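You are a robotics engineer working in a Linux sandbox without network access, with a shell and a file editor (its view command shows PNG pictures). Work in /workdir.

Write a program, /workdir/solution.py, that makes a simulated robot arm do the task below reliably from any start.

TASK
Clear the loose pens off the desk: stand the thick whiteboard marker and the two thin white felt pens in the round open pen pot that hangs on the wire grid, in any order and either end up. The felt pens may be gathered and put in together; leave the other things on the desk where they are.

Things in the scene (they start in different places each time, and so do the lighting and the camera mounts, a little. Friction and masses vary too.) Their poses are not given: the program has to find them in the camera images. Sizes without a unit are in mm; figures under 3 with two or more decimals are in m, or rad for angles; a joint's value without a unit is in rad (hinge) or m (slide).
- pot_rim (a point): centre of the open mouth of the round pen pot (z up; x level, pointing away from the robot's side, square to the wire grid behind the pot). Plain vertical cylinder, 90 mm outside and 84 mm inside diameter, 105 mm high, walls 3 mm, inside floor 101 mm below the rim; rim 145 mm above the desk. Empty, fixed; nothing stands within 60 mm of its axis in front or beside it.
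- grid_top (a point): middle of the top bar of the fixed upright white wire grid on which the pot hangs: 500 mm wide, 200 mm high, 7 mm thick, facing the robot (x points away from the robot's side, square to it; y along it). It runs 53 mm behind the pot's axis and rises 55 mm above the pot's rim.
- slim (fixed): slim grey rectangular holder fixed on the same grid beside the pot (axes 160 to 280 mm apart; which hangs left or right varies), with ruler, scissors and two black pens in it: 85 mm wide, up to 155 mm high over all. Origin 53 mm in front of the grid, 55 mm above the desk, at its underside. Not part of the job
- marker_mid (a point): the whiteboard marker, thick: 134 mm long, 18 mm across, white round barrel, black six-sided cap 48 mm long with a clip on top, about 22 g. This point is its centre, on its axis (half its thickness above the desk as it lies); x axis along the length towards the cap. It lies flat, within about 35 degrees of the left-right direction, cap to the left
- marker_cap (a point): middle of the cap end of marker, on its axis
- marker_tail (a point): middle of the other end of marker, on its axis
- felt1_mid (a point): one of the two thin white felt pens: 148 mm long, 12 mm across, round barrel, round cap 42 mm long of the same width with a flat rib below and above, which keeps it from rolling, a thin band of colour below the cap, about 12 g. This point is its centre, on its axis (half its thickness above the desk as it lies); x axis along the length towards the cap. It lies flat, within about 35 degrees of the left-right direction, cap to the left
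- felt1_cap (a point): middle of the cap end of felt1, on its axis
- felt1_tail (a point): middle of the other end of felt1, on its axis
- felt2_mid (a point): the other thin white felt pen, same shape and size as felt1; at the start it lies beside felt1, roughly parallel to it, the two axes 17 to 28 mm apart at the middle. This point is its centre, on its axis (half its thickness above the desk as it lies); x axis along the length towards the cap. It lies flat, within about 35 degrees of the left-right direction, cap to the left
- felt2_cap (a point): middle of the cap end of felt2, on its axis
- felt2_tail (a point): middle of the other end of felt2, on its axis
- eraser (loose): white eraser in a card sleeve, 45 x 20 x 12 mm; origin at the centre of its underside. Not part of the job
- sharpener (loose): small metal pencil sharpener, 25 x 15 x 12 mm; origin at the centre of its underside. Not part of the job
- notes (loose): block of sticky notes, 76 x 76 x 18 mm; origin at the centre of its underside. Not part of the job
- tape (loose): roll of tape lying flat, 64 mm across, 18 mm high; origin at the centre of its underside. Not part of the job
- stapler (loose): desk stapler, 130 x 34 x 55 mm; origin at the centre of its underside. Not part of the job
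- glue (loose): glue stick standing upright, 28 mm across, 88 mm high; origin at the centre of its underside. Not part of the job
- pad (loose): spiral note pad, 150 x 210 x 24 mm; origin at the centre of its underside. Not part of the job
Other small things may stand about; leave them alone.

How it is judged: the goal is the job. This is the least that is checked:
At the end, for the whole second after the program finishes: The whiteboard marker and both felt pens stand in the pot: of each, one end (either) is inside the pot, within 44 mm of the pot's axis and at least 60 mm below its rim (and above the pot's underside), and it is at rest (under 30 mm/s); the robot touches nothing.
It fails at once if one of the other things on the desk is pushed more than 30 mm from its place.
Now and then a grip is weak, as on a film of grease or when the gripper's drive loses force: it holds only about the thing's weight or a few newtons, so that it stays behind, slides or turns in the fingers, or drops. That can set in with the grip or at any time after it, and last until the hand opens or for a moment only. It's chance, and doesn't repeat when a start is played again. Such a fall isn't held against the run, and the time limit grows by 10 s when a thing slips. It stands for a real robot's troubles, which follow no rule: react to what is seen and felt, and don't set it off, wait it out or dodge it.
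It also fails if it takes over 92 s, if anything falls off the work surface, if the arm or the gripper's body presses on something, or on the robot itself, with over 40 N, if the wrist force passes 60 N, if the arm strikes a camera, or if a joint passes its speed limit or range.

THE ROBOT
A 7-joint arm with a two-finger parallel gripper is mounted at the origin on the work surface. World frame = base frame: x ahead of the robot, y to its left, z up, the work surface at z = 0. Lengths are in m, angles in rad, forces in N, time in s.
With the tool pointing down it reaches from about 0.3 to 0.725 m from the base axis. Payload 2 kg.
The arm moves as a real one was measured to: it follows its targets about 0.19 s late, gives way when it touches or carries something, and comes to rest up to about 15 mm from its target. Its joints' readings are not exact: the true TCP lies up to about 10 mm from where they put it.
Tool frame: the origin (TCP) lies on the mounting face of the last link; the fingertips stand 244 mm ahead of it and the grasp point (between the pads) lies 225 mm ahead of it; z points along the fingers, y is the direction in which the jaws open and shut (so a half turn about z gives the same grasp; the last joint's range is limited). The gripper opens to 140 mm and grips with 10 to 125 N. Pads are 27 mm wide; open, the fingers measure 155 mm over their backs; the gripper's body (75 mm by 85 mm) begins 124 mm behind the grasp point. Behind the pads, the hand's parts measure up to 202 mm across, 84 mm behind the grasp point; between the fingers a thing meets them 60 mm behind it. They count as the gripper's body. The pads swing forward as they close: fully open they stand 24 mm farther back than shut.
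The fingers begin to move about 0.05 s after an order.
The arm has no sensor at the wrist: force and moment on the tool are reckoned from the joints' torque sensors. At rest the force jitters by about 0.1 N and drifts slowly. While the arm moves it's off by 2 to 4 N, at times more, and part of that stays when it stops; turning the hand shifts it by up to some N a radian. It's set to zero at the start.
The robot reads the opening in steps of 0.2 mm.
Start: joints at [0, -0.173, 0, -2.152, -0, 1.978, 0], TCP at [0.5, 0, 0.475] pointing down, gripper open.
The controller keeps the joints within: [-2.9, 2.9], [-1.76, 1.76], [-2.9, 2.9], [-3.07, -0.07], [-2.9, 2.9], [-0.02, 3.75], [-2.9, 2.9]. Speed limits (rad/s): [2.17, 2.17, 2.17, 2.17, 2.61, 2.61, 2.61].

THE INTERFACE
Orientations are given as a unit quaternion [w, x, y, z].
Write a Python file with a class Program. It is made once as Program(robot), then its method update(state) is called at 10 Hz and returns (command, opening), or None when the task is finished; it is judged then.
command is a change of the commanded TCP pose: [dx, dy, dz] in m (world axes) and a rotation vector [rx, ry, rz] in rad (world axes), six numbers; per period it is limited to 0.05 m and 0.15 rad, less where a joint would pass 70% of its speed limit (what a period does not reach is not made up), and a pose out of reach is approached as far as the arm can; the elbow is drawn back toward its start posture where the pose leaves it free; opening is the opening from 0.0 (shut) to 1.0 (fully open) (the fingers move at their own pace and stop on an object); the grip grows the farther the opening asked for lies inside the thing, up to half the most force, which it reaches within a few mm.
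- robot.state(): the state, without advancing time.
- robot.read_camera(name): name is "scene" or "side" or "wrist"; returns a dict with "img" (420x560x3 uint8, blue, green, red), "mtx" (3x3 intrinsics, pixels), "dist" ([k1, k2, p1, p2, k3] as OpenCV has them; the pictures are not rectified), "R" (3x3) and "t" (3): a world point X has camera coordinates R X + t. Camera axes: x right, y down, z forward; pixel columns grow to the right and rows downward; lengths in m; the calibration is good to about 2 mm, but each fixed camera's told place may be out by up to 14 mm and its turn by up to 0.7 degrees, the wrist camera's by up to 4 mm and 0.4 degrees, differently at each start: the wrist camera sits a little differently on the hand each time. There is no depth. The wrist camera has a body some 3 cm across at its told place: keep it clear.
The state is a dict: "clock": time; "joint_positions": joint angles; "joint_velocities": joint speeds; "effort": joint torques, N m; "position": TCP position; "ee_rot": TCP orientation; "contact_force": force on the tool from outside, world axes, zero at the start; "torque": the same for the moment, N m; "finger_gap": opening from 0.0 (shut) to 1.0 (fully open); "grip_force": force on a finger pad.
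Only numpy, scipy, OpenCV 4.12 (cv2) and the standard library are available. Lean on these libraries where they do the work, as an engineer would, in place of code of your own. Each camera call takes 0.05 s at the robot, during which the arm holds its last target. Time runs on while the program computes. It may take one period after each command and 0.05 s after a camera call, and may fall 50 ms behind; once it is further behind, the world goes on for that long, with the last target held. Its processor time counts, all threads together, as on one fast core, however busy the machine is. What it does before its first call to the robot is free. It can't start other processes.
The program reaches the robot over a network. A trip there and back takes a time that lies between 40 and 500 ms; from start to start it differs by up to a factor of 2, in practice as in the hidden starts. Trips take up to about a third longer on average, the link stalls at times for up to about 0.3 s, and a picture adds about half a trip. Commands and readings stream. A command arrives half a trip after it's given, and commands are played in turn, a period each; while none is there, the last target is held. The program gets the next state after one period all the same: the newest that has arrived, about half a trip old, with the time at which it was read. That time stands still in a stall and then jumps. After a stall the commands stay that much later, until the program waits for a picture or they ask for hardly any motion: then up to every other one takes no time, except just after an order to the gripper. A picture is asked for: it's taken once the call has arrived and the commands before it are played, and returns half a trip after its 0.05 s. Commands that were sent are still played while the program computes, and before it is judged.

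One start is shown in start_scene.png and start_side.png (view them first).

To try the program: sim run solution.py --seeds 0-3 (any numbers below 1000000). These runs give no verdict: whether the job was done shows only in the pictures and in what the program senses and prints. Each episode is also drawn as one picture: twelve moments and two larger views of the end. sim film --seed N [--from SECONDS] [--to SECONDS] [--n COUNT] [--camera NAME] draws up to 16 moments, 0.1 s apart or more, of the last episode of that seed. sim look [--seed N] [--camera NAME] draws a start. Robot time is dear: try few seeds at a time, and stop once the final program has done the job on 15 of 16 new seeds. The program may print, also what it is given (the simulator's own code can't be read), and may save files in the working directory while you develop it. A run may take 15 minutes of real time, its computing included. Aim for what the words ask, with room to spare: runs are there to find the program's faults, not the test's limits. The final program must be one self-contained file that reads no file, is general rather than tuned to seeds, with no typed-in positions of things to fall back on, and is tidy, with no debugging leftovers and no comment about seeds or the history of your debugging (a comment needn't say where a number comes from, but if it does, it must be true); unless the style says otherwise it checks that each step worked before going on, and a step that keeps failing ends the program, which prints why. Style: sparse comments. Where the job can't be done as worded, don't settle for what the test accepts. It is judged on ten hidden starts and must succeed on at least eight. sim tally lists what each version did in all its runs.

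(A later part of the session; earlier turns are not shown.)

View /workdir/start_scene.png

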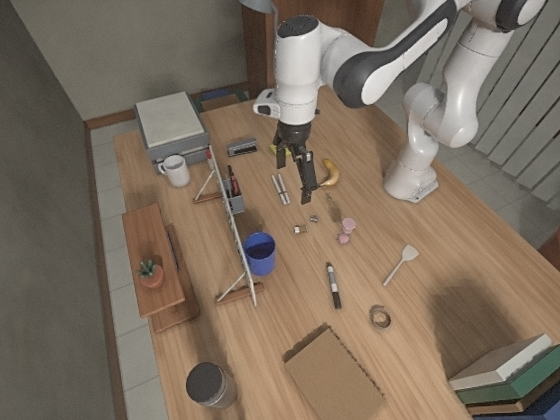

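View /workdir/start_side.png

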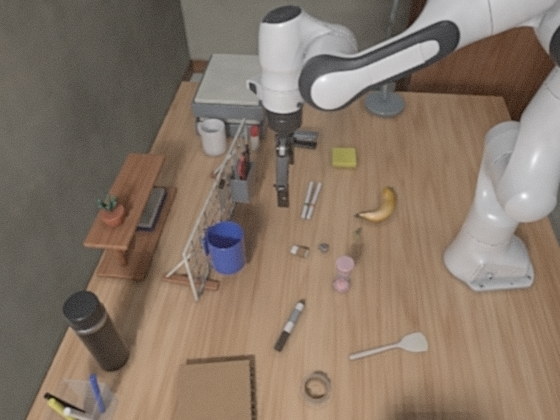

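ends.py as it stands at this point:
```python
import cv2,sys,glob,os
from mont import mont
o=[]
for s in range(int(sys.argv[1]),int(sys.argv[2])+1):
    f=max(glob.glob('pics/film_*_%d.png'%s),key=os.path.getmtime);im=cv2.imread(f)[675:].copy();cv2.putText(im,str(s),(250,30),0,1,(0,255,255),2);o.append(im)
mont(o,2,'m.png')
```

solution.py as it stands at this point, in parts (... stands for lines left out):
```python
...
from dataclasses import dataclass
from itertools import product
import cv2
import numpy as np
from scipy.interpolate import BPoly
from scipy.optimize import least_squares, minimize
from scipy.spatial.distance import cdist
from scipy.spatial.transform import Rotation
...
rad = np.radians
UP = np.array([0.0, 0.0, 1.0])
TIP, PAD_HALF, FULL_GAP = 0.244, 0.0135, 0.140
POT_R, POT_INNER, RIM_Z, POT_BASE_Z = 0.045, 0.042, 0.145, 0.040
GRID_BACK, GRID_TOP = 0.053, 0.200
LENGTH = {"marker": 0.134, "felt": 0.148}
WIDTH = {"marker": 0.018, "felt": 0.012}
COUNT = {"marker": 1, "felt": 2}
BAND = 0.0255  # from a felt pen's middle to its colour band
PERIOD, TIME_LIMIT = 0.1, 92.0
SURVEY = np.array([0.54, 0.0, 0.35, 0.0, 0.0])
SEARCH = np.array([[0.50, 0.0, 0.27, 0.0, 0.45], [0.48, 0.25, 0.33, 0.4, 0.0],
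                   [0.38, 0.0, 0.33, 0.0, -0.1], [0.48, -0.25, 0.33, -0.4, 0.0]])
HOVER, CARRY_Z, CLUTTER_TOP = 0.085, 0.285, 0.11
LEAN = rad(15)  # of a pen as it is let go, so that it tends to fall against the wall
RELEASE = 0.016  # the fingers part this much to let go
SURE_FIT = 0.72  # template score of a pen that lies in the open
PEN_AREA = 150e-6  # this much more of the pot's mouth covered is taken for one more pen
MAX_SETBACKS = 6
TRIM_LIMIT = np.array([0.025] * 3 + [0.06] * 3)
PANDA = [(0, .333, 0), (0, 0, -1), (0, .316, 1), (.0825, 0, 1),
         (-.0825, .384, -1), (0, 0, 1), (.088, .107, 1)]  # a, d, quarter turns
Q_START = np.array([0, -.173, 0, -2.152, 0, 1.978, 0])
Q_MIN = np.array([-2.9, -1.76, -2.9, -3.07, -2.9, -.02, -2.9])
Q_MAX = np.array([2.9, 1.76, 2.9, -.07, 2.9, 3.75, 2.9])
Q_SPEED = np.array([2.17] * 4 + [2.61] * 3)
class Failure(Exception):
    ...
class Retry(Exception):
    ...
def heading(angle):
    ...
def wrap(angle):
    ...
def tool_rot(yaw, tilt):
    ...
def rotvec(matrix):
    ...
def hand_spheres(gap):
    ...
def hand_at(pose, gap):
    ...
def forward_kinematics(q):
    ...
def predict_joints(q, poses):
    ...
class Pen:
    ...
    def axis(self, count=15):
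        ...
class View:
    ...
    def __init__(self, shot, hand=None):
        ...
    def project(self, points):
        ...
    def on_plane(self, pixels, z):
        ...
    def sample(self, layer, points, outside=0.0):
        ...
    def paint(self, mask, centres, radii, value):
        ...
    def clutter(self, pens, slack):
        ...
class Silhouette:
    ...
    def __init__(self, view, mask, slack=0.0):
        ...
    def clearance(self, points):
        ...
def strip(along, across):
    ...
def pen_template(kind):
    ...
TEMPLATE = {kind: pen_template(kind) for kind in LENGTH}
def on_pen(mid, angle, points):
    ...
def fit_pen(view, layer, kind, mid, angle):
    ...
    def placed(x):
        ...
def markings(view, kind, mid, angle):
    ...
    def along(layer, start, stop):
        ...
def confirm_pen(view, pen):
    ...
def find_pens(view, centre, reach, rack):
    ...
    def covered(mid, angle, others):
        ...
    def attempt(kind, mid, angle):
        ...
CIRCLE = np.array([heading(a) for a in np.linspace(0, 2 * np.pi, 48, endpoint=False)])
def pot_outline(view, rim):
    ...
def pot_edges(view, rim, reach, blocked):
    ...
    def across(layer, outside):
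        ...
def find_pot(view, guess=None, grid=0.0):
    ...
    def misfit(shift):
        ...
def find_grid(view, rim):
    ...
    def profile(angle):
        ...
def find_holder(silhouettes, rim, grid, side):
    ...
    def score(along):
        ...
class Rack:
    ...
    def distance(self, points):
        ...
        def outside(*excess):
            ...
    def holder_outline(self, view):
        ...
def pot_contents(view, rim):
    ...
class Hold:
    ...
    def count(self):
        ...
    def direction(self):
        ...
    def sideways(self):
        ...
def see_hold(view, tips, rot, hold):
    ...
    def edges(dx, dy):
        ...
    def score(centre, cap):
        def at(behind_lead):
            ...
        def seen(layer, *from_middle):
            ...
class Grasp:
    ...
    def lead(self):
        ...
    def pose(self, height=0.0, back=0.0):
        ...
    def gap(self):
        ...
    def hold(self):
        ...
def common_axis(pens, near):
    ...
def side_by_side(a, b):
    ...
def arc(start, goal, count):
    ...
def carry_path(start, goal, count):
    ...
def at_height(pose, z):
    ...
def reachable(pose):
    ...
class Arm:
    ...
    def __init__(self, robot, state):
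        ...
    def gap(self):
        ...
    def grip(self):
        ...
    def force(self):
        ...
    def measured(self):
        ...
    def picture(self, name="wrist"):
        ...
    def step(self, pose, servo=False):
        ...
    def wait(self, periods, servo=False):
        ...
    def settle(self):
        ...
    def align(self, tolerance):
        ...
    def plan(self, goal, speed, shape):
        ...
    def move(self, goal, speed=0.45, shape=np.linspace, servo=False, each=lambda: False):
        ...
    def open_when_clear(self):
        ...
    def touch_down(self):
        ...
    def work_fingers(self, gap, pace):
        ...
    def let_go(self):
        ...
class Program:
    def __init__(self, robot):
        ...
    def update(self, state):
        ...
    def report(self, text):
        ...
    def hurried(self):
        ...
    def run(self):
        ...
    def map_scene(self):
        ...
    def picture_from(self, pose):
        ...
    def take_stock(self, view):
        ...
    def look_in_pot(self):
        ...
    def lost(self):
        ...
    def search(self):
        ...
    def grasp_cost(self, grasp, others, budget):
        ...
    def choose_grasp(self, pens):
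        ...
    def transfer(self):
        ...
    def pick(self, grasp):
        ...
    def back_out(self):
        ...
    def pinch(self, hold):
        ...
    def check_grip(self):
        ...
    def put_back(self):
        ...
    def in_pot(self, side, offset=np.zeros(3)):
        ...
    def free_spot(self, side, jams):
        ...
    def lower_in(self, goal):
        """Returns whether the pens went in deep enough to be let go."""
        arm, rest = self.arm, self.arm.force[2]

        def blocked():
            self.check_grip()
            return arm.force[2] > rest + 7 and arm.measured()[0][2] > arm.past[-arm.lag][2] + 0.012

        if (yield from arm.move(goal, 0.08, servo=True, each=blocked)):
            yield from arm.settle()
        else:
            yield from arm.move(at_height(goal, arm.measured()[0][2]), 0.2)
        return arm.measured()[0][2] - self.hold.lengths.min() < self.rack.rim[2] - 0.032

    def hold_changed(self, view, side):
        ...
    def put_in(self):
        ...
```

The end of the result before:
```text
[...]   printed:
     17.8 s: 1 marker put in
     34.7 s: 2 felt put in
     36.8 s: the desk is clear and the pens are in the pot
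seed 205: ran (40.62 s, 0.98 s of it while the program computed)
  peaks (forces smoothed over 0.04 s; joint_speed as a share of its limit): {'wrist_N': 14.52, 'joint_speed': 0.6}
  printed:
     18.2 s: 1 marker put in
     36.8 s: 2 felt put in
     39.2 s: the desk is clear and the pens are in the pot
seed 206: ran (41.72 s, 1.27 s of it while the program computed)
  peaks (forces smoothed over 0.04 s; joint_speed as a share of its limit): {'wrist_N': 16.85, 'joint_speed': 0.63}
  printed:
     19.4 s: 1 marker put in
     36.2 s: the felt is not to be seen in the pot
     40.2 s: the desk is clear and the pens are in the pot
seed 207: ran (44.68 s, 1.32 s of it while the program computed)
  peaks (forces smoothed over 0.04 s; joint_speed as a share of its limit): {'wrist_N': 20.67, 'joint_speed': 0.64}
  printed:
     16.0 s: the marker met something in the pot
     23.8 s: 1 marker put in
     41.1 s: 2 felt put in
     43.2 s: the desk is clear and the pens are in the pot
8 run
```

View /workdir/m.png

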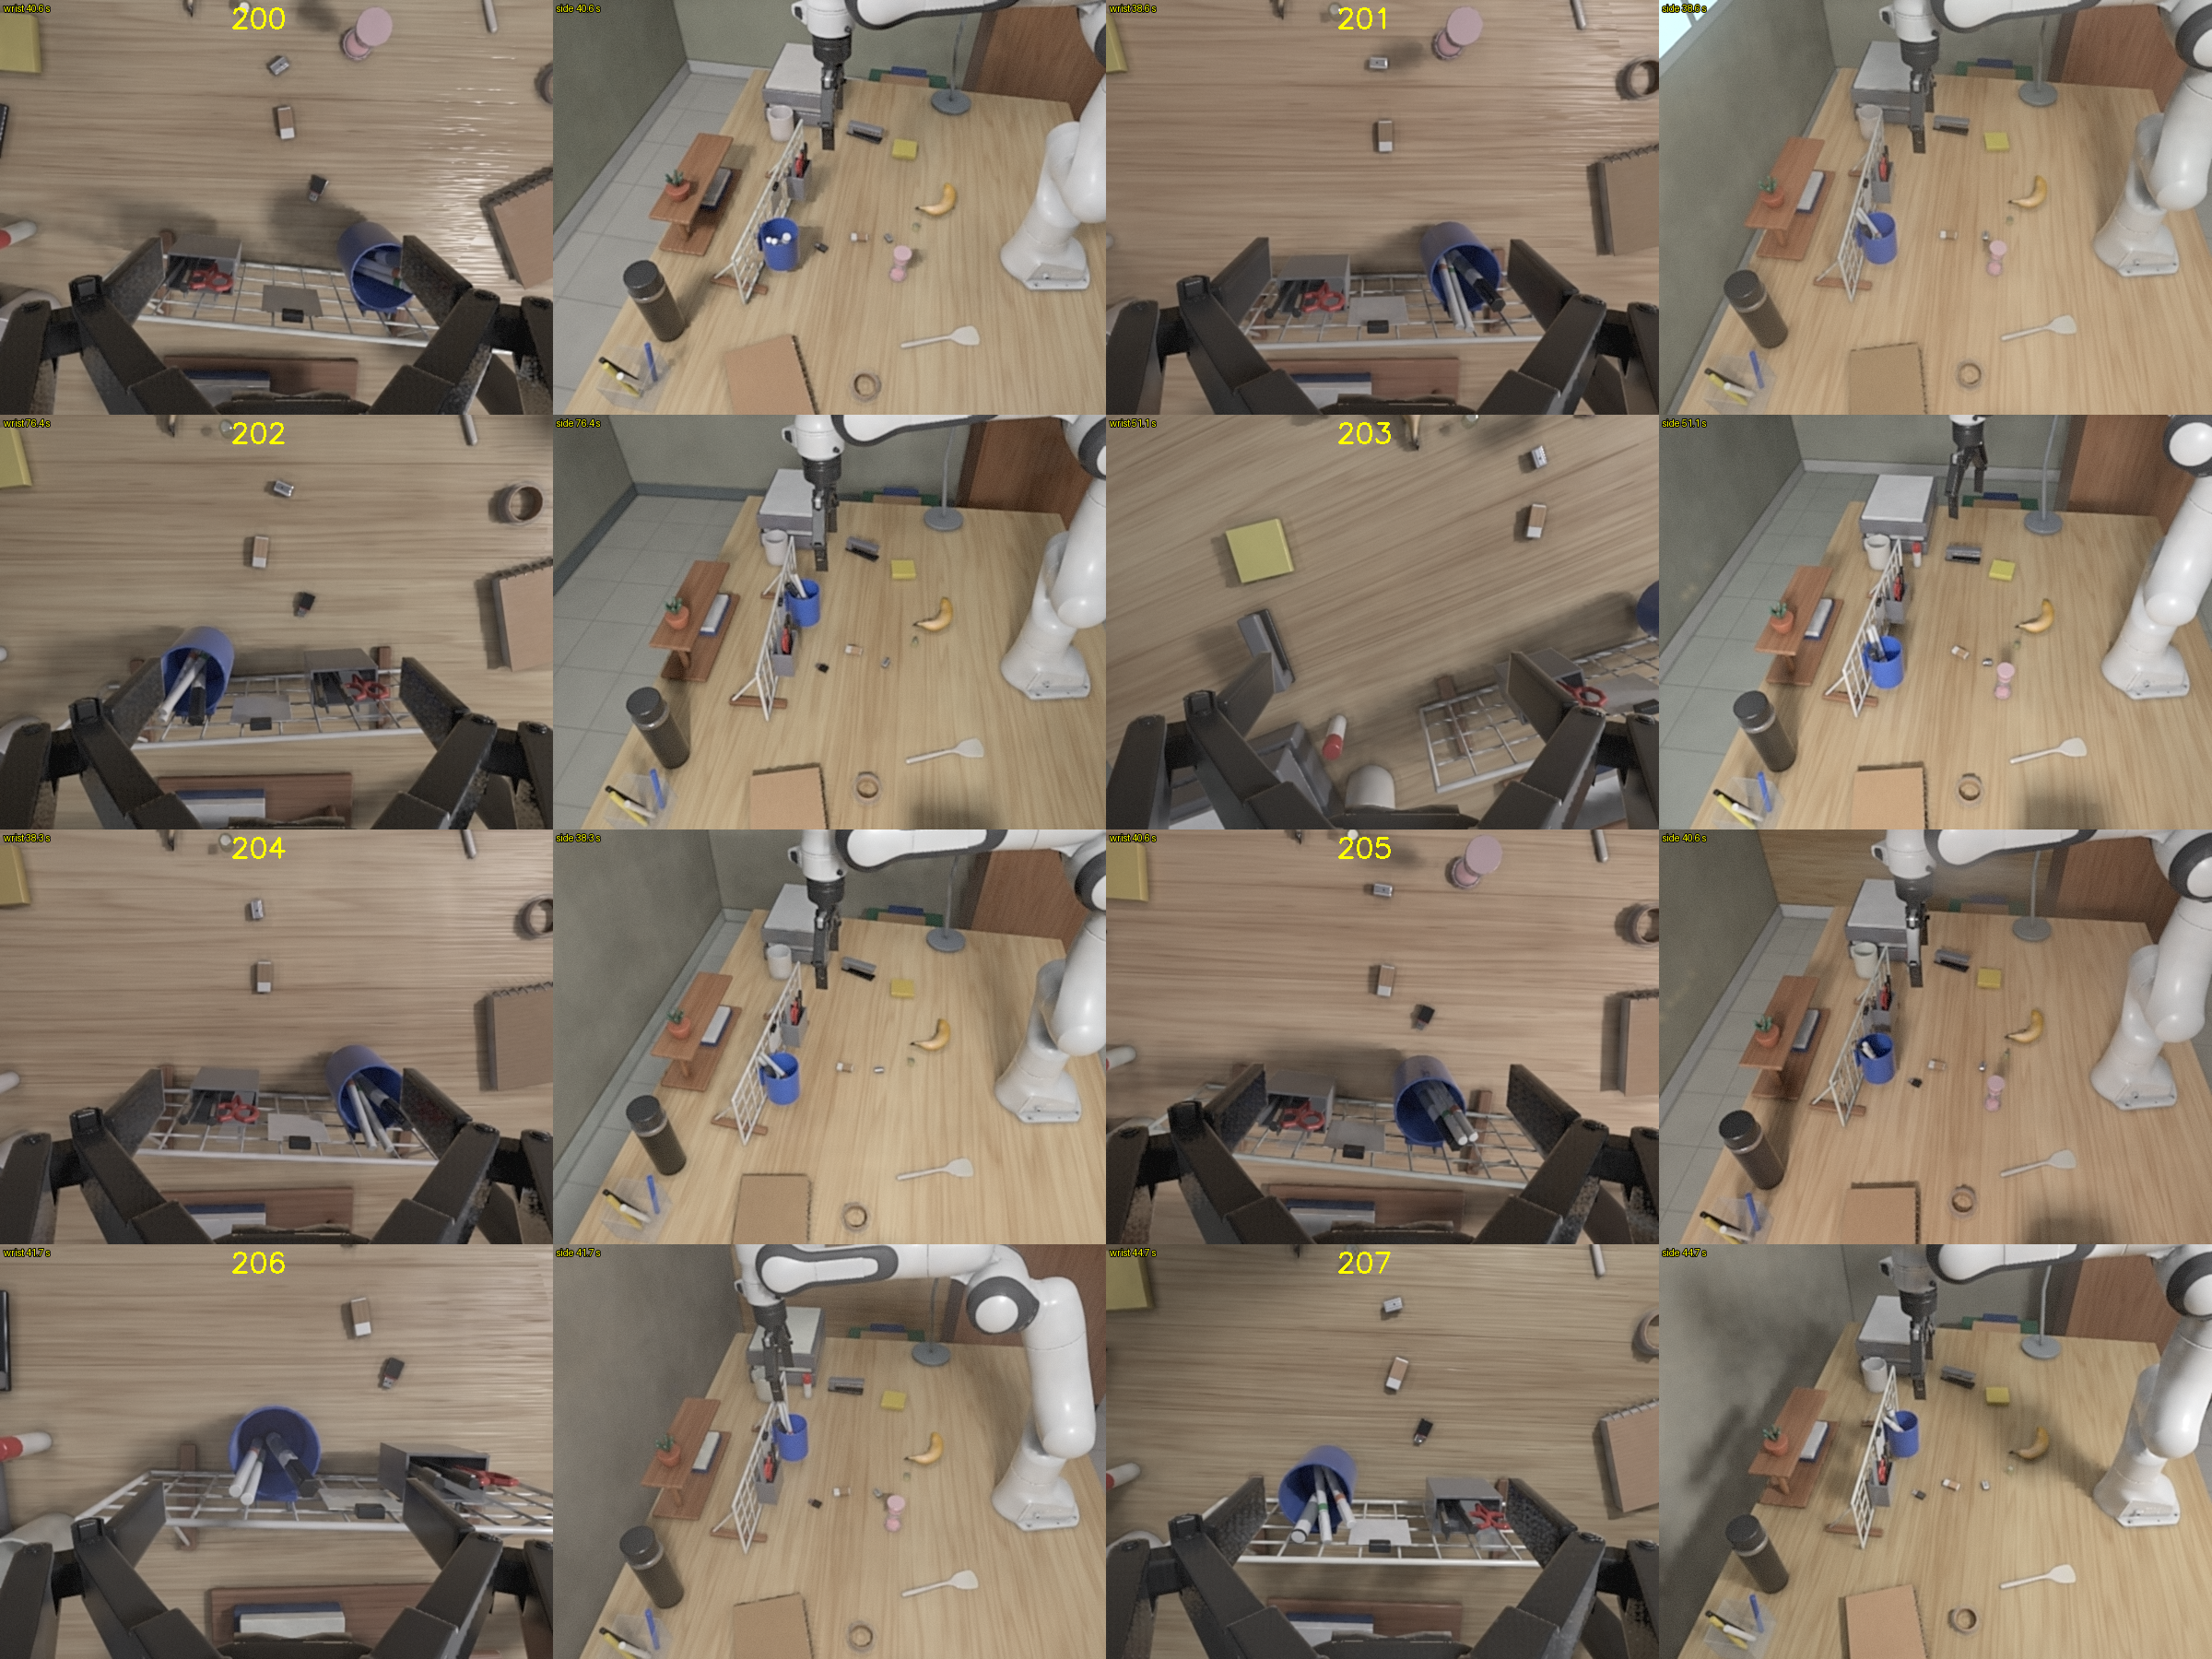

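```bash
cd /workdir && sim film --seed 202 --from 12.5 --to 20 --n 12 --camera wrist; sim film --seed 202 --from 13.5 --to 24.5 --n 12 --camera side; sim film --seed 203 --from 32 --to 40 --n 12 --camera wrist; cat lg.py
```

```text
picture: /workdir/pics/part_2_202.png
picture: /workdir/pics/part_3_202.png
picture: /workdir/pics/part_4_203.png
import pickle,sys,numpy as np
from scipy.spatial.transform import Rotation as R
np.set_printoptions(precision=1,suppress=True,linewidth=170)
l,p=pickle.load(open(sys.argv[1],'rb'))
for st,po,op,tr in l:
    if float(sys.argv[2])<=st['clock']<=float(sys.argv[3]):
        t=st['position']+R.from_quat(st['ee_rot'],scalar_first=True).as_matrix()[:,2]*.244
        print('%.2f'%st['clock'],'cmd %.1f gap %.1f grip %.1f'%(op*1e3,st['finger_gap']*140,st['grip_force']),po[:3]*1e3,t*1e3,'F',st['contact_force'],'trim',tr[:3]*1e3)
```

View /workdir/pics/part_2_202.png

View /workdir/pics/part_3_202.png

View /workdir/pics/part_4_203.png

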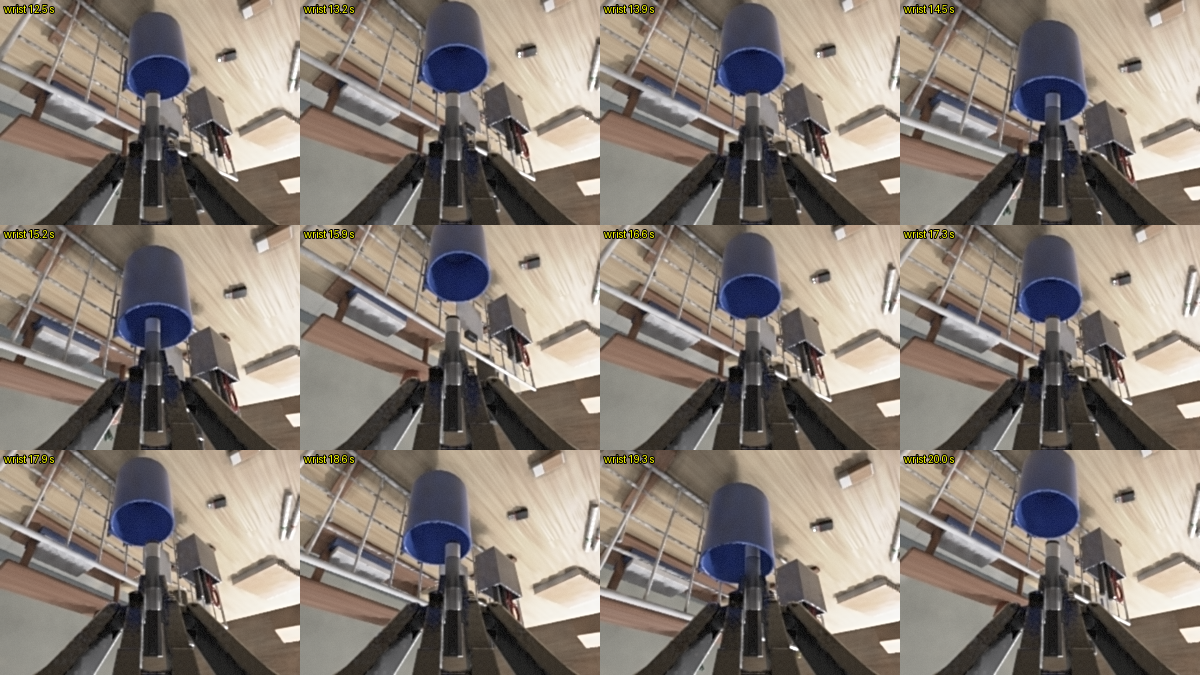

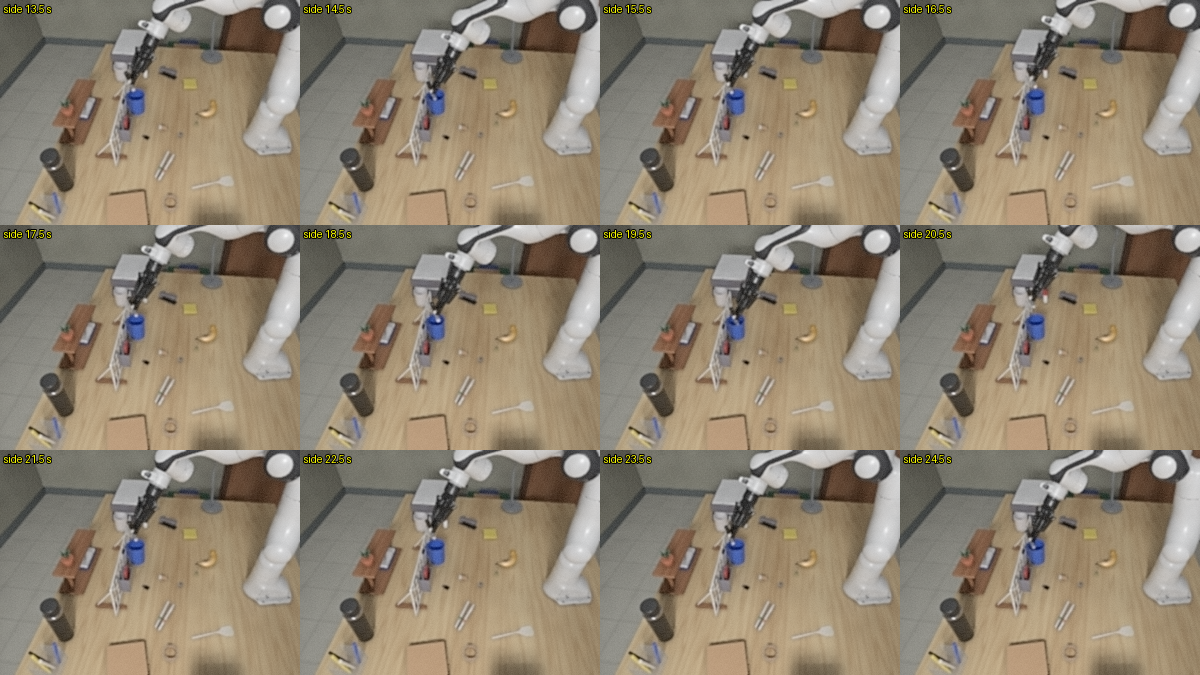

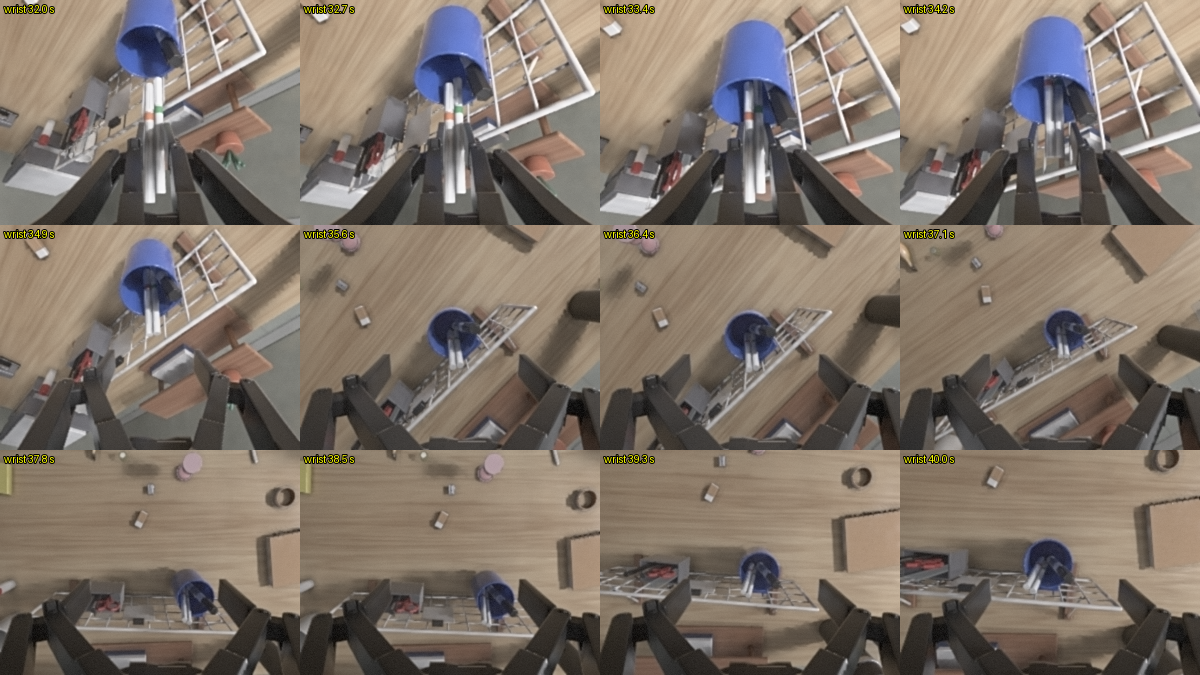

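```bash
cd /workdir && cat work.py hooks.py > dev.py; sim run dev.py --seeds 202 2>&1 | cut -c1-170 | tail -50; f=$(ls data/run_* | tail -1); python3 lg.py $f 12.3 20
```

```text
seed 202: ran (38.63 s, 1.1 s of it while the program computed)
  peaks (forces smoothed over 0.04 s; joint_speed as a share of its limit): {'wrist_N': 23.9, 'joint_speed': 0.64}
  printed:
      2.0 s: DBG Rack(rim=array([ 0.6367, -0.1058,  0.1466]), angle=np.float64(0.039269908169872414), holder=np.float64(0.255)) trip 0.08 [('felt', array([0.4704, 0.1987]
      2.0 s: DBG grasp 1 [ 0.4635 -0.1808  0.0077  1.2334 -0.6109] -0.012 0.0 0.050 cost 1.5
      7.0 s: DBG corr [ 0.003   0.0069  0.     -0.0463  0.    ] down [ 0.0023 -0.0005  0.0036] F [-5.9626  2.8271  8.2232]
      8.0 s: DBG shut gap 0.0177 3.2
      8.5 s: the grip on the marker feels weak
      9.3 s: DBG shut gap 0.0152 34.7
     13.6 s: DBG rim [ 0.6292 -0.0968  0.1489] gap 0.0152 34.2 hold marker 0.960 [0.051] [-1.]
     13.6 s: DBG offset [0.0085 0.0085 0.    ] 0.0031
     16.1 s: DBG in [-0.0032  0.0011  0.003 ] F [-2.8387  0.9491 -0.3058] rest -1.8 gap 0.0152 34.2
     18.7 s: DBG inspect [ 0.6329 -0.0999  0.1489] area 611 bands 0
     18.7 s: 1 marker put in
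     18.7 s: DBG grasp 2 [ 0.4594  0.2023  0.0077 -1.9273 -0.6109] 0.003 0.0 0.067 cost 1.0
     24.8 s: DBG corr [-0.0109  0.0062  0.      0.0114  0.    ] down [ 0.0052  0.0005 -0.0001] F [-5.8554 -5.6637 12.5079]
     25.9 s: DBG shut gap 0.0225 18.0
     29.3 s: DBG rim [ 0.6395 -0.1033  0.1495] gap 0.0222 12.2 hold felt 0.960 [0.0704 0.0756] [1. 1.]
     29.3 s: DBG offset [-0.0104  0.006   0.    ] 0.0052
     32.3 s: DBG in [-0.0015 -0.0015  0.0033] F [ 1.9672  0.5446 -0.2452] rest -2.3 gap 0.0222 12.2
     35.2 s: DBG inspect [ 0.6311 -0.1073  0.1429] area 1824 bands 2
     35.2 s: 2 felt put in
     37.2 s: the desk is clear and the pens are in the pot
    data/run_179922050721.pkl
seed 202 drawn, picture: /workdir/pics/film_50_202.png
1 run
12.32 cmd 14.0 gap 15.2 grip 34.2 [644.  -97.6 236. ] [639.2 -97.7 236.9] F [-3.3 -0.3 -1.4] trim [ 0.4 -0.2  0.1]
12.43 cmd 14.0 gap 15.2 grip 34.2 [644.  -97.6 236. ] [639.1 -97.9 230.6] F [-2.6 -0.5 -1.6] trim [ 0.4 -0.2  0.1]
12.53 cmd 14.0 gap 15.2 grip 34.2 [644.  -97.6 236. ] [639.5 -97.9 229.2] F [-2.1  0.  -1.8] trim [ 0.4 -0.2  0.1]
12.62 cmd 14.0 gap 15.2 grip 34.2 [644.  -97.6 236. ] [639.9 -97.9 229.3] F [-2.1 -0.4 -0.7] trim [ 0.4 -0.2  0.1]
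12.72 cmd 14.0 gap 15.2 grip 34.2 [644.  -97.6 236. ] [640.1 -97.9 229.3] F [-1.5 -0.1 -0.9] trim [ 0.4 -0.2  0.1]
12.82 cmd 14.0 gap 15.2 grip 34.2 [644.  -97.6 236. ] [640.3 -97.9 229.4] F [-1.4  0.3 -1.3] trim [ 0.4 -0.2  0.1]
12.93 cmd 14.0 gap 15.2 grip 34.2 [644.  -97.6 236. ] [640.4 -97.8 229.4] F [-2.1  0.4 -1.2] trim [ 0.4 -0.2  0.1]
13.03 cmd 14.0 gap 15.2 grip 34.2 [644.  -97.6 236. ] [640.6 -97.8 229.5] F [-2.5  0.7 -1. ] trim [ 0.4 -0.2  0.1]
13.12 cmd 14.0 gap 15.2 grip 34.2 [644.  -97.6 236. ] [640.8 -97.7 229.5] F [-2.4  0.3 -0.4] trim [ 0.4 -0.2  0.1]
13.22 cmd 14.0 gap 15.2 grip 34.2 [644.  -97.6 236. ] [640.9 -97.6 229.6] F [-2.7  0.6 -0.4] trim [ 0.4 -0.2  0.1]
13.32 cmd 14.0 gap 15.2 grip 34.2 [644.2 -93.2 236. ] [641.1 -97.6 229.6] F [-2.8  1.  -0.6] trim [ 0.4 -0.2  0.1]
13.77 cmd 14.0 gap 15.2 grip 34.2 [644.7 -84.4 236. ] [641.5 -97.4 229.9] F [-2.8  1.2 -1.1] trim [ 0.4 -0.2  0.1]
13.87 cmd 14.0 gap 15.2 grip 34.2 [644.9 -80.  236. ] [641.6 -97.3 229.9] F [-2.7  0.5 -0.8] trim [ 0.4 -0.2  0.1]
13.97 cmd 14.0 gap 15.2 grip 34.2 [644.9 -80.  236. ] [642.3 -95.6 230. ] F [-2.6 -1.6 -0.8] trim [ 0.8 -0.2  1.3]
14.06 cmd 14.0 gap 15.2 grip 34.2 [644.9 -80.  236. ] [643.8 -91.5 229.9] F [-2.2 -1.2 -0.8] trim [ 0.9 -0.2  2.5]
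14.17 cmd 14.0 gap 15.2 grip 34.2 [644.9 -80.  236. ] [645.6 -85.  229.1] F [-3.  -1.7 -0.2] trim [ 0.7 -0.2  3.9]
14.27 cmd 14.0 gap 15.2 grip 34.2 [644.9 -80.  236. ] [646.8 -81.  228.6] F [-3.2 -1.7 -0. ] trim [ 0.3 -0.2  5.3]
14.37 cmd 14.0 gap 15.2 grip 34.2 [644.9 -80.  236. ] [647.2 -80.1 229. ] F [-3.  -1.2 -0.4] trim [-0.2 -0.1  6.7]
14.47 cmd 14.0 gap 15.2 grip 34.2 [644.9 -80.  236. ] [647.1 -81.  230.2] F [-2.8 -0.9 -0.4] trim [-0.6  0.   7.9]
14.57 cmd 14.0 gap 15.2 grip 34.2 [644.9 -80.  236. ] [646.8 -82.2 231.8] F [-1.9 -1.2 -2. ] trim [-1.   0.5  8.7]
14.66 cmd 14.0 gap 15.2 grip 34.2 [644.9 -80.  232.1] [646.3 -82.8 233.3] F [-3.1 -1.6 -1.8] trim [-1.2  1.   8.7]
14.76 cmd 14.0 gap 15.2 grip 34.2 [644.9 -80.  224.2] [645.7 -82.9 234.7] F [-3.6 -1.3 -2.7] trim [-1.4  1.6  8.7]
14.87 cmd 14.0 gap 15.2 grip 34.2 [644.9 -80.  216.3] [645.  -82.4 235.9] F [-3.7 -1.7 -2.8] trim [-1.4  2.1  8.7]
14.96 cmd 14.0 gap 15.2 grip 34.2 [644.9 -80.  208.4] [644.8 -81.9 235.7] F [-2.6 -1.4 -2.7] trim [-1.4  2.5  8.7]
15.07 cmd 14.0 gap 15.2 grip 34.2 [644.9 -80.  200.5] [644.3 -80.9 232.1] F [-2.1  0.6 -1.1] trim [-1.2  2.6  8.7]
15.16 cmd 14.0 gap 15.2 grip 34.2 [644.9 -80.  192.6] [643.1 -79.5 227. ] F [-1.3  0.  -0.6] trim [-0.9  2.5  8.7]
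15.27 cmd 14.0 gap 15.2 grip 34.2 [644.9 -80.  184.7] [641.4 -77.9 219.9] F [-2.2  0.5  0.3] trim [-0.2  2.1  8.7]
15.37 cmd 14.0 gap 15.2 grip 34.2 [644.9 -80.  176.8] [640.3 -76.9 212.7] F [-2.7 -0.2 -0.3] trim [0.8 1.5 8.7]
15.47 cmd 14.0 gap 15.2 grip 34.2 [644.9 -80.  168.9] [639.7 -76.6 204.9] F [-3.1  0.1 -2.6] trim [1.8 0.8 8.7]
15.56 cmd 14.0 gap 15.2 grip 34.2 [644.9 -80.  164.9] [639.7 -76.6 197.7] F [-2.4 -1.3 -2.5] trim [2.9 0.1 8.7]
15.66 cmd 14.0 gap 15.2 grip 34.2 [644.9 -80.  164.9] [640.1 -77.1 189.7] F [-2.7  1.  -0.5] trim [2.9 0.1 8.7]
15.77 cmd 14.0 gap 15.2 grip 34.2 [644.9 -80.  164.9] [640.9 -77.7 181.1] F [-2.6  0.1 -1.4] trim [2.9 0.1 8.7]
15.87 cmd 14.0 gap 15.2 grip 34.2 [644.9 -80.  164.9] [641.6 -78.3 174.1] F [-2.5  1.9 -0.2] trim [2.9 0.1 8.7]
15.97 cmd 14.0 gap 15.2 grip 34.2 [644.9 -80.  164.9] [641.7 -78.7 169.4] F [-3.3  0.9 -0.8] trim [2.9 0.1 8.7]
16.07 cmd 22.2 gap 15.2 grip 34.2 [644.9 -80.  164.9] [641.7 -78.9 167.9] F [-2.8  0.9 -0.3] trim [2.9 0.1 8.7]
16.17 cmd 29.2 gap 15.2 grip 34.2 [644.9 -80.  164.9] [641.9 -79.  168. ] F [-3.   0.8  0. ] trim [2.9 0.1 8.7]
16.27 cmd 31.2 gap 22.0 grip 0.0 [644.9 -80.  164.9] [642.  -78.9 168.1] F [-2.9  1.2  0.7] trim [2.9 0.1 8.7]
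16.37 cmd 31.2 gap 28.8 grip 0.0 [644.9 -80.  164.9] [642.2 -78.9 168.2] F [-3.1  1.5  0.2] trim [2.9 0.1 8.7]
16.47 cmd 31.2 gap 31.1 grip 0.0 [644.9 -80.  164.9] [642.3 -78.8 168.3] F [-2.7  1.4  0.5] trim [2.9 0.1 8.7]
16.57 cmd 31.2 gap 31.1 grip 0.0 [644.9 -80.  171.6] [642.4 -78.8 168.4] F [-2.9  1.3  0.9] trim [2.9 0.1 8.7]
16.65 cmd 31.2 gap 31.1 grip 0.0 [644.9 -80.  184.9] [642.5 -78.8 168.4] F [-2.9  1.4  0.9] trim [2.9 0.1 8.7]
16.77 cmd 31.2 gap 31.1 grip 0.0 [644.9 -80.  198.3] [642.6 -78.7 168.6] F [-3.4  1.6  0.7] trim [2.9 0.1 8.7]
16.87 cmd 31.2 gap 31.1 grip 0.0 [644.9 -80.  204.9] [643.  -78.8 169.1] F [-2.9  1.4  0.2] trim [2.9 0.1 8.7]
16.97 cmd 31.2 gap 31.1 grip 0.0 [644.9 -80.  212.3] [645.4 -79.9 173.8] F [-4.6  0.7 -2.1] trim [2.4 0.1 7.4]
17.07 cmd 31.2 gap 31.1 grip 0.0 [644.8 -80.1 234.4] [649.5 -81.3 184.2] F [-2.3 -0.4 -1.9] trim [2.1 0.1 6.3]
17.17 cmd 31.2 gap 31.1 grip 0.0 [643.4 -81.7 262.2] [652.  -81.6 196.5] F [-3.3 -1.3 -3. ] trim [1.8 0.1 5.4]
17.27 cmd 140.0 gap 31.1 grip 0.0 [640.6 -84.6 270.8] [652.3 -81.5 207. ] F [-0.8 -1.3 -1.6] trim [1.5 0.1 4.6]
17.37 cmd 140.0 gap 31.1 grip 0.0 [637.6 -87.9 273.6] [651.4 -81.1 218.4] F [-3.  -1.4 -4.2] trim [1.3 0.1 3.9]
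17.46 cmd 140.0 gap 41.1 grip 0.0 [634.4 -91.4 274.6] [649.1 -82.3 233.4] F [-3.9 -2.  -3.2] trim [1.1 0.1 3.3]
17.57 cmd 140.0 gap 68.1 grip 0.0 [631.  -95.1 274.9] [644.5 -85.6 253.6] F [-4.3 -3.1 -0.6] trim [0.9 0.  2.8]
17.67 cmd 140.0 gap 93.1 grip 0.0 [628.1 -98.1 275. ] [639.  -86.7 267.9] F [-2.2 -1.8 -1.4] trim [0.8 0.  2.4]
17.77 cmd 140.0 gap 118.3 grip 0.0 [626.5 -99.9 275. ] [631.7 -85.3 275.7] F [-2.3 -0.3 -0.6] trim [0.7 0.  2. ]
17.87 cmd 140.0 gap 139.4 grip 0.0 [ 625.9 -100.5  275. ] [623.9 -83.8 279. ] F [-2.6 -0.3  0. ] trim [0.6 0.  1.7]
17.97 cmd 140.0 gap 140.1 grip 0.0 [ 625.9 -100.5  275. ] [618.9 -83.6 279.7] F [-3.1  0.8 -0.9] trim [0.6 0.  1.7]
18.07 cmd 140.0 gap 140.1 grip 0.0 [ 625.9 -100.5  275. ] [618.4 -84.6 278.1] F [-1.3  1.   0.4] trim [0.6 0.  1.7]
18.17 cmd 140.0 gap 140.1 grip 0.0 [ 625.9 -100.5  275. ] [621.  -86.2 274.4] F [-1.9  1.   0.9] trim [0.6 0.  1.7]
18.26 cmd 140.0 gap 140.1 grip 0.0 [ 625.9 -100.5  275. ] [623.8 -88.5 270.8] F [-3.1  0.5 -1.7] trim [0.6 0.  1.7]
18.37 cmd 140.0 gap 140.1 grip 0.0 [ 625.9 -100.5  275. ] [625.8 -92.5 268.7] F [-2.1  1.1 -1.1] trim [0.6 0.  1.7]
18.47 cmd 140.0 gap 140.1 grip 0.0 [ 625.9 -100.5  275. ] [626.4 -95.6 268.9] F [-1.5  0.4 -0.8] trim [0.6 0.  1.7]
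18.57 cmd 79.2 gap 140.1 grip 0.0 [624.6 -98.2 275. ] [626.5 -97.3 270.3] F [-1.6  1.7 -1. ] trim [0.5 0.  1.5]
19.05 cmd 79.2 gap 140.1 grip 0.0 [620.7 -91.1 275. ] [626.7 -97.4 272. ] F [-2.   0.1 -1.6] trim [0.4 0.  1.2]
19.15 cmd 79.2 gap 126.0 grip 0.0 [614.2 -79.3 275. ] [626.6 -97.4 272. ] F [-2.  -0.4 -1.9] trim [0.3 0.  1.1]
19.26 cmd 79.2 gap 99.0 grip 0.0 [606.3 -64.9 275. ] [625.5 -96.6 271.8] F [-1.1 -1.4 -1.8] trim [0.3 0.  0.9]
19.36 cmd 79.2 gap 79.4 grip 0.0 [598.2 -50.1 275. ] [622.5 -92.3 271.1] F [-1.1 -2.7  0.1] trim [0.3 0.  0.8]
19.45 cmd 79.2 gap 79.2 grip 0.0 [590.1 -35.3 274.9] [617.5 -84.2 270.6] F [-2.2 -0.2 -0.7] trim [0.2 0.  0.6]
19.56 cmd 79.2 gap 79.2 grip 0.0 [581.9 -20.6 274.8] [609.4 -69.3 270.5] F [-1.6 -0.9 -1.6] trim [0.2 0.  0.6]
19.65 cmd 79.2 gap 79.2 grip 0.0 [573.8  -5.8 274.7] [601.7 -55.1 270.9] F [-1.3  0.3 -1. ] trim [0.2 0.  0.5]
19.76 cmd 79.2 gap 79.2 grip 0.0 [565.7   9.  274.5] [592.3 -40.4 271.3] F [-0.5  0.4 -0.9] trim [0.1 0.  0.4]
19.86 cmd 79.2 gap 79.2 grip 0.0 [557.5  23.8 274.2] [584.  -28.3 271.3] F [-0.9 -1.2  0. ] trim [0.1 0.  0.3]
19.96 cmd 79.2 gap 79.2 grip 0.0 [549.4  38.6 273.8] [576.1 -15.  270.7] F [0.9 1.1 0.1] trim [0.1 0.  0.3]
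```

```bash
cd /workdir && cp work.py solution.py && python3 - <<'E'
exec(open('ed.py').read())
sub("""        return arm.measured()[0][2] - self.hold.lengths.min() < self.rack.rim[2] - 0.032
""","""        height = arm.measured()[0][2]
        return height < goal[2] + 0.01 or height - self.hold.lengths.min() < self.rack.rim[2] - 0.032
""")
sub('"""Returns whether the pens went in deep enough to be let go."""','"""Returns whether the pens went in all the way, or deep enough to be let go."""')
save()
E
cp solution.py work.py; grep -v DBG work.py > solution.py; python3 -m pyflakes solution.py; sim run solution.py --seeds 300-307 2>&1 | grep -v "drawn"; python3 ends.py 300 307
```

View /workdir/m.png

```text
seed 300: ran (38.93 s, 1.19 s of it while the program computed)
  peaks (forces smoothed over 0.04 s; joint_speed as a share of its limit): {'wrist_N': 22.4, 'joint_speed': 0.65}
  printed:
     17.8 s: 1 marker put in
     35.1 s: 2 felt put in
     37.4 s: the desk is clear and the pens are in the pot
seed 301: ran (66.86 s, 2.58 s of it while the program computed)
  peaks (forces smoothed over 0.04 s; joint_speed as a share of its limit): {'wrist_N': 11.92, 'joint_speed': 0.66}
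  printed:
     21.0 s: the marker is not to be seen in the pot
     52.1 s: 2 felt put in
     65.4 s: stopping: no pen shows on the desk, but one marker cannot be made out in the pot, though it is fuller than before
seed 302: ran (39.46 s, 1.19 s of it while the program computed)
  peaks (forces smoothed over 0.04 s; joint_speed as a share of its limit): {'wrist_N': 17.82, 'joint_speed': 0.64}
  printed:
     17.8 s: 1 marker put in
     35.7 s: 2 felt put in
     38.0 s: the desk is clear and the pens are in the pot
seed 303: ran (52.53 s, 1.97 s of it while the program computed)
  peaks (forces smoothed over 0.04 s; joint_speed as a share of its limit): {'wrist_N': 11.95, 'joint_speed': 0.61}
  printed:
     20.5 s: 1 marker put in
     38.0 s: the felt is not to be seen in the pot
     51.0 s: stopping: no pen shows on the desk, but one felt cannot be made out in the pot, though it is fuller than before
seed 304: ran (38.48 s, 1.05 s of it while the program computed)
  peaks (forces smoothed over 0.04 s; joint_speed as a share of its limit): {'wrist_N': 11.94, 'joint_speed': 0.58}
  printed:
     17.9 s: 1 marker put in
     34.9 s: 2 felt put in
     37.0 s: the desk is clear and the pens are in the pot
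seed 305: ran (50.95 s, 1.68 s of it while the program computed)
  peaks (forces smoothed over 0.04 s; joint_speed as a share of its limit): {'wrist_N': 20.89, 'joint_speed': 0.64}
  printed:
     18.9 s: 1 marker put in
     36.0 s: the felt is not to be seen in the pot
     49.5 s: stopping: no pen shows on the desk, but one felt and one felt cannot be made out in the pot, though it is fuller than before
seed 306: ran (41.13 s, 0.97 s of it while the program computed)
  peaks (forces smoothed over 0.04 s; joint_speed as a share of its limit): {'wrist_N': 13.14, 'joint_speed': 0.65}
  printed:
     21.0 s: 1 marker put in
     37.7 s: 2 felt put in
     39.7 s: the desk is clear and the pens are in the pot
seed 307: ran (41.42 s, 1.07 s of it while the program computed)
  peaks (forces smoothed over 0.04 s; joint_speed as a share of its limit): {'wrist_N': 12.46, 'joint_speed': 0.64}
  printed:
      9.2 s: the grip on the marker feels weak
     20.8 s: 1 marker put in
     37.8 s: 2 felt put in
     39.9 s: the desk is clear and the pens are in the pot
8 run
```

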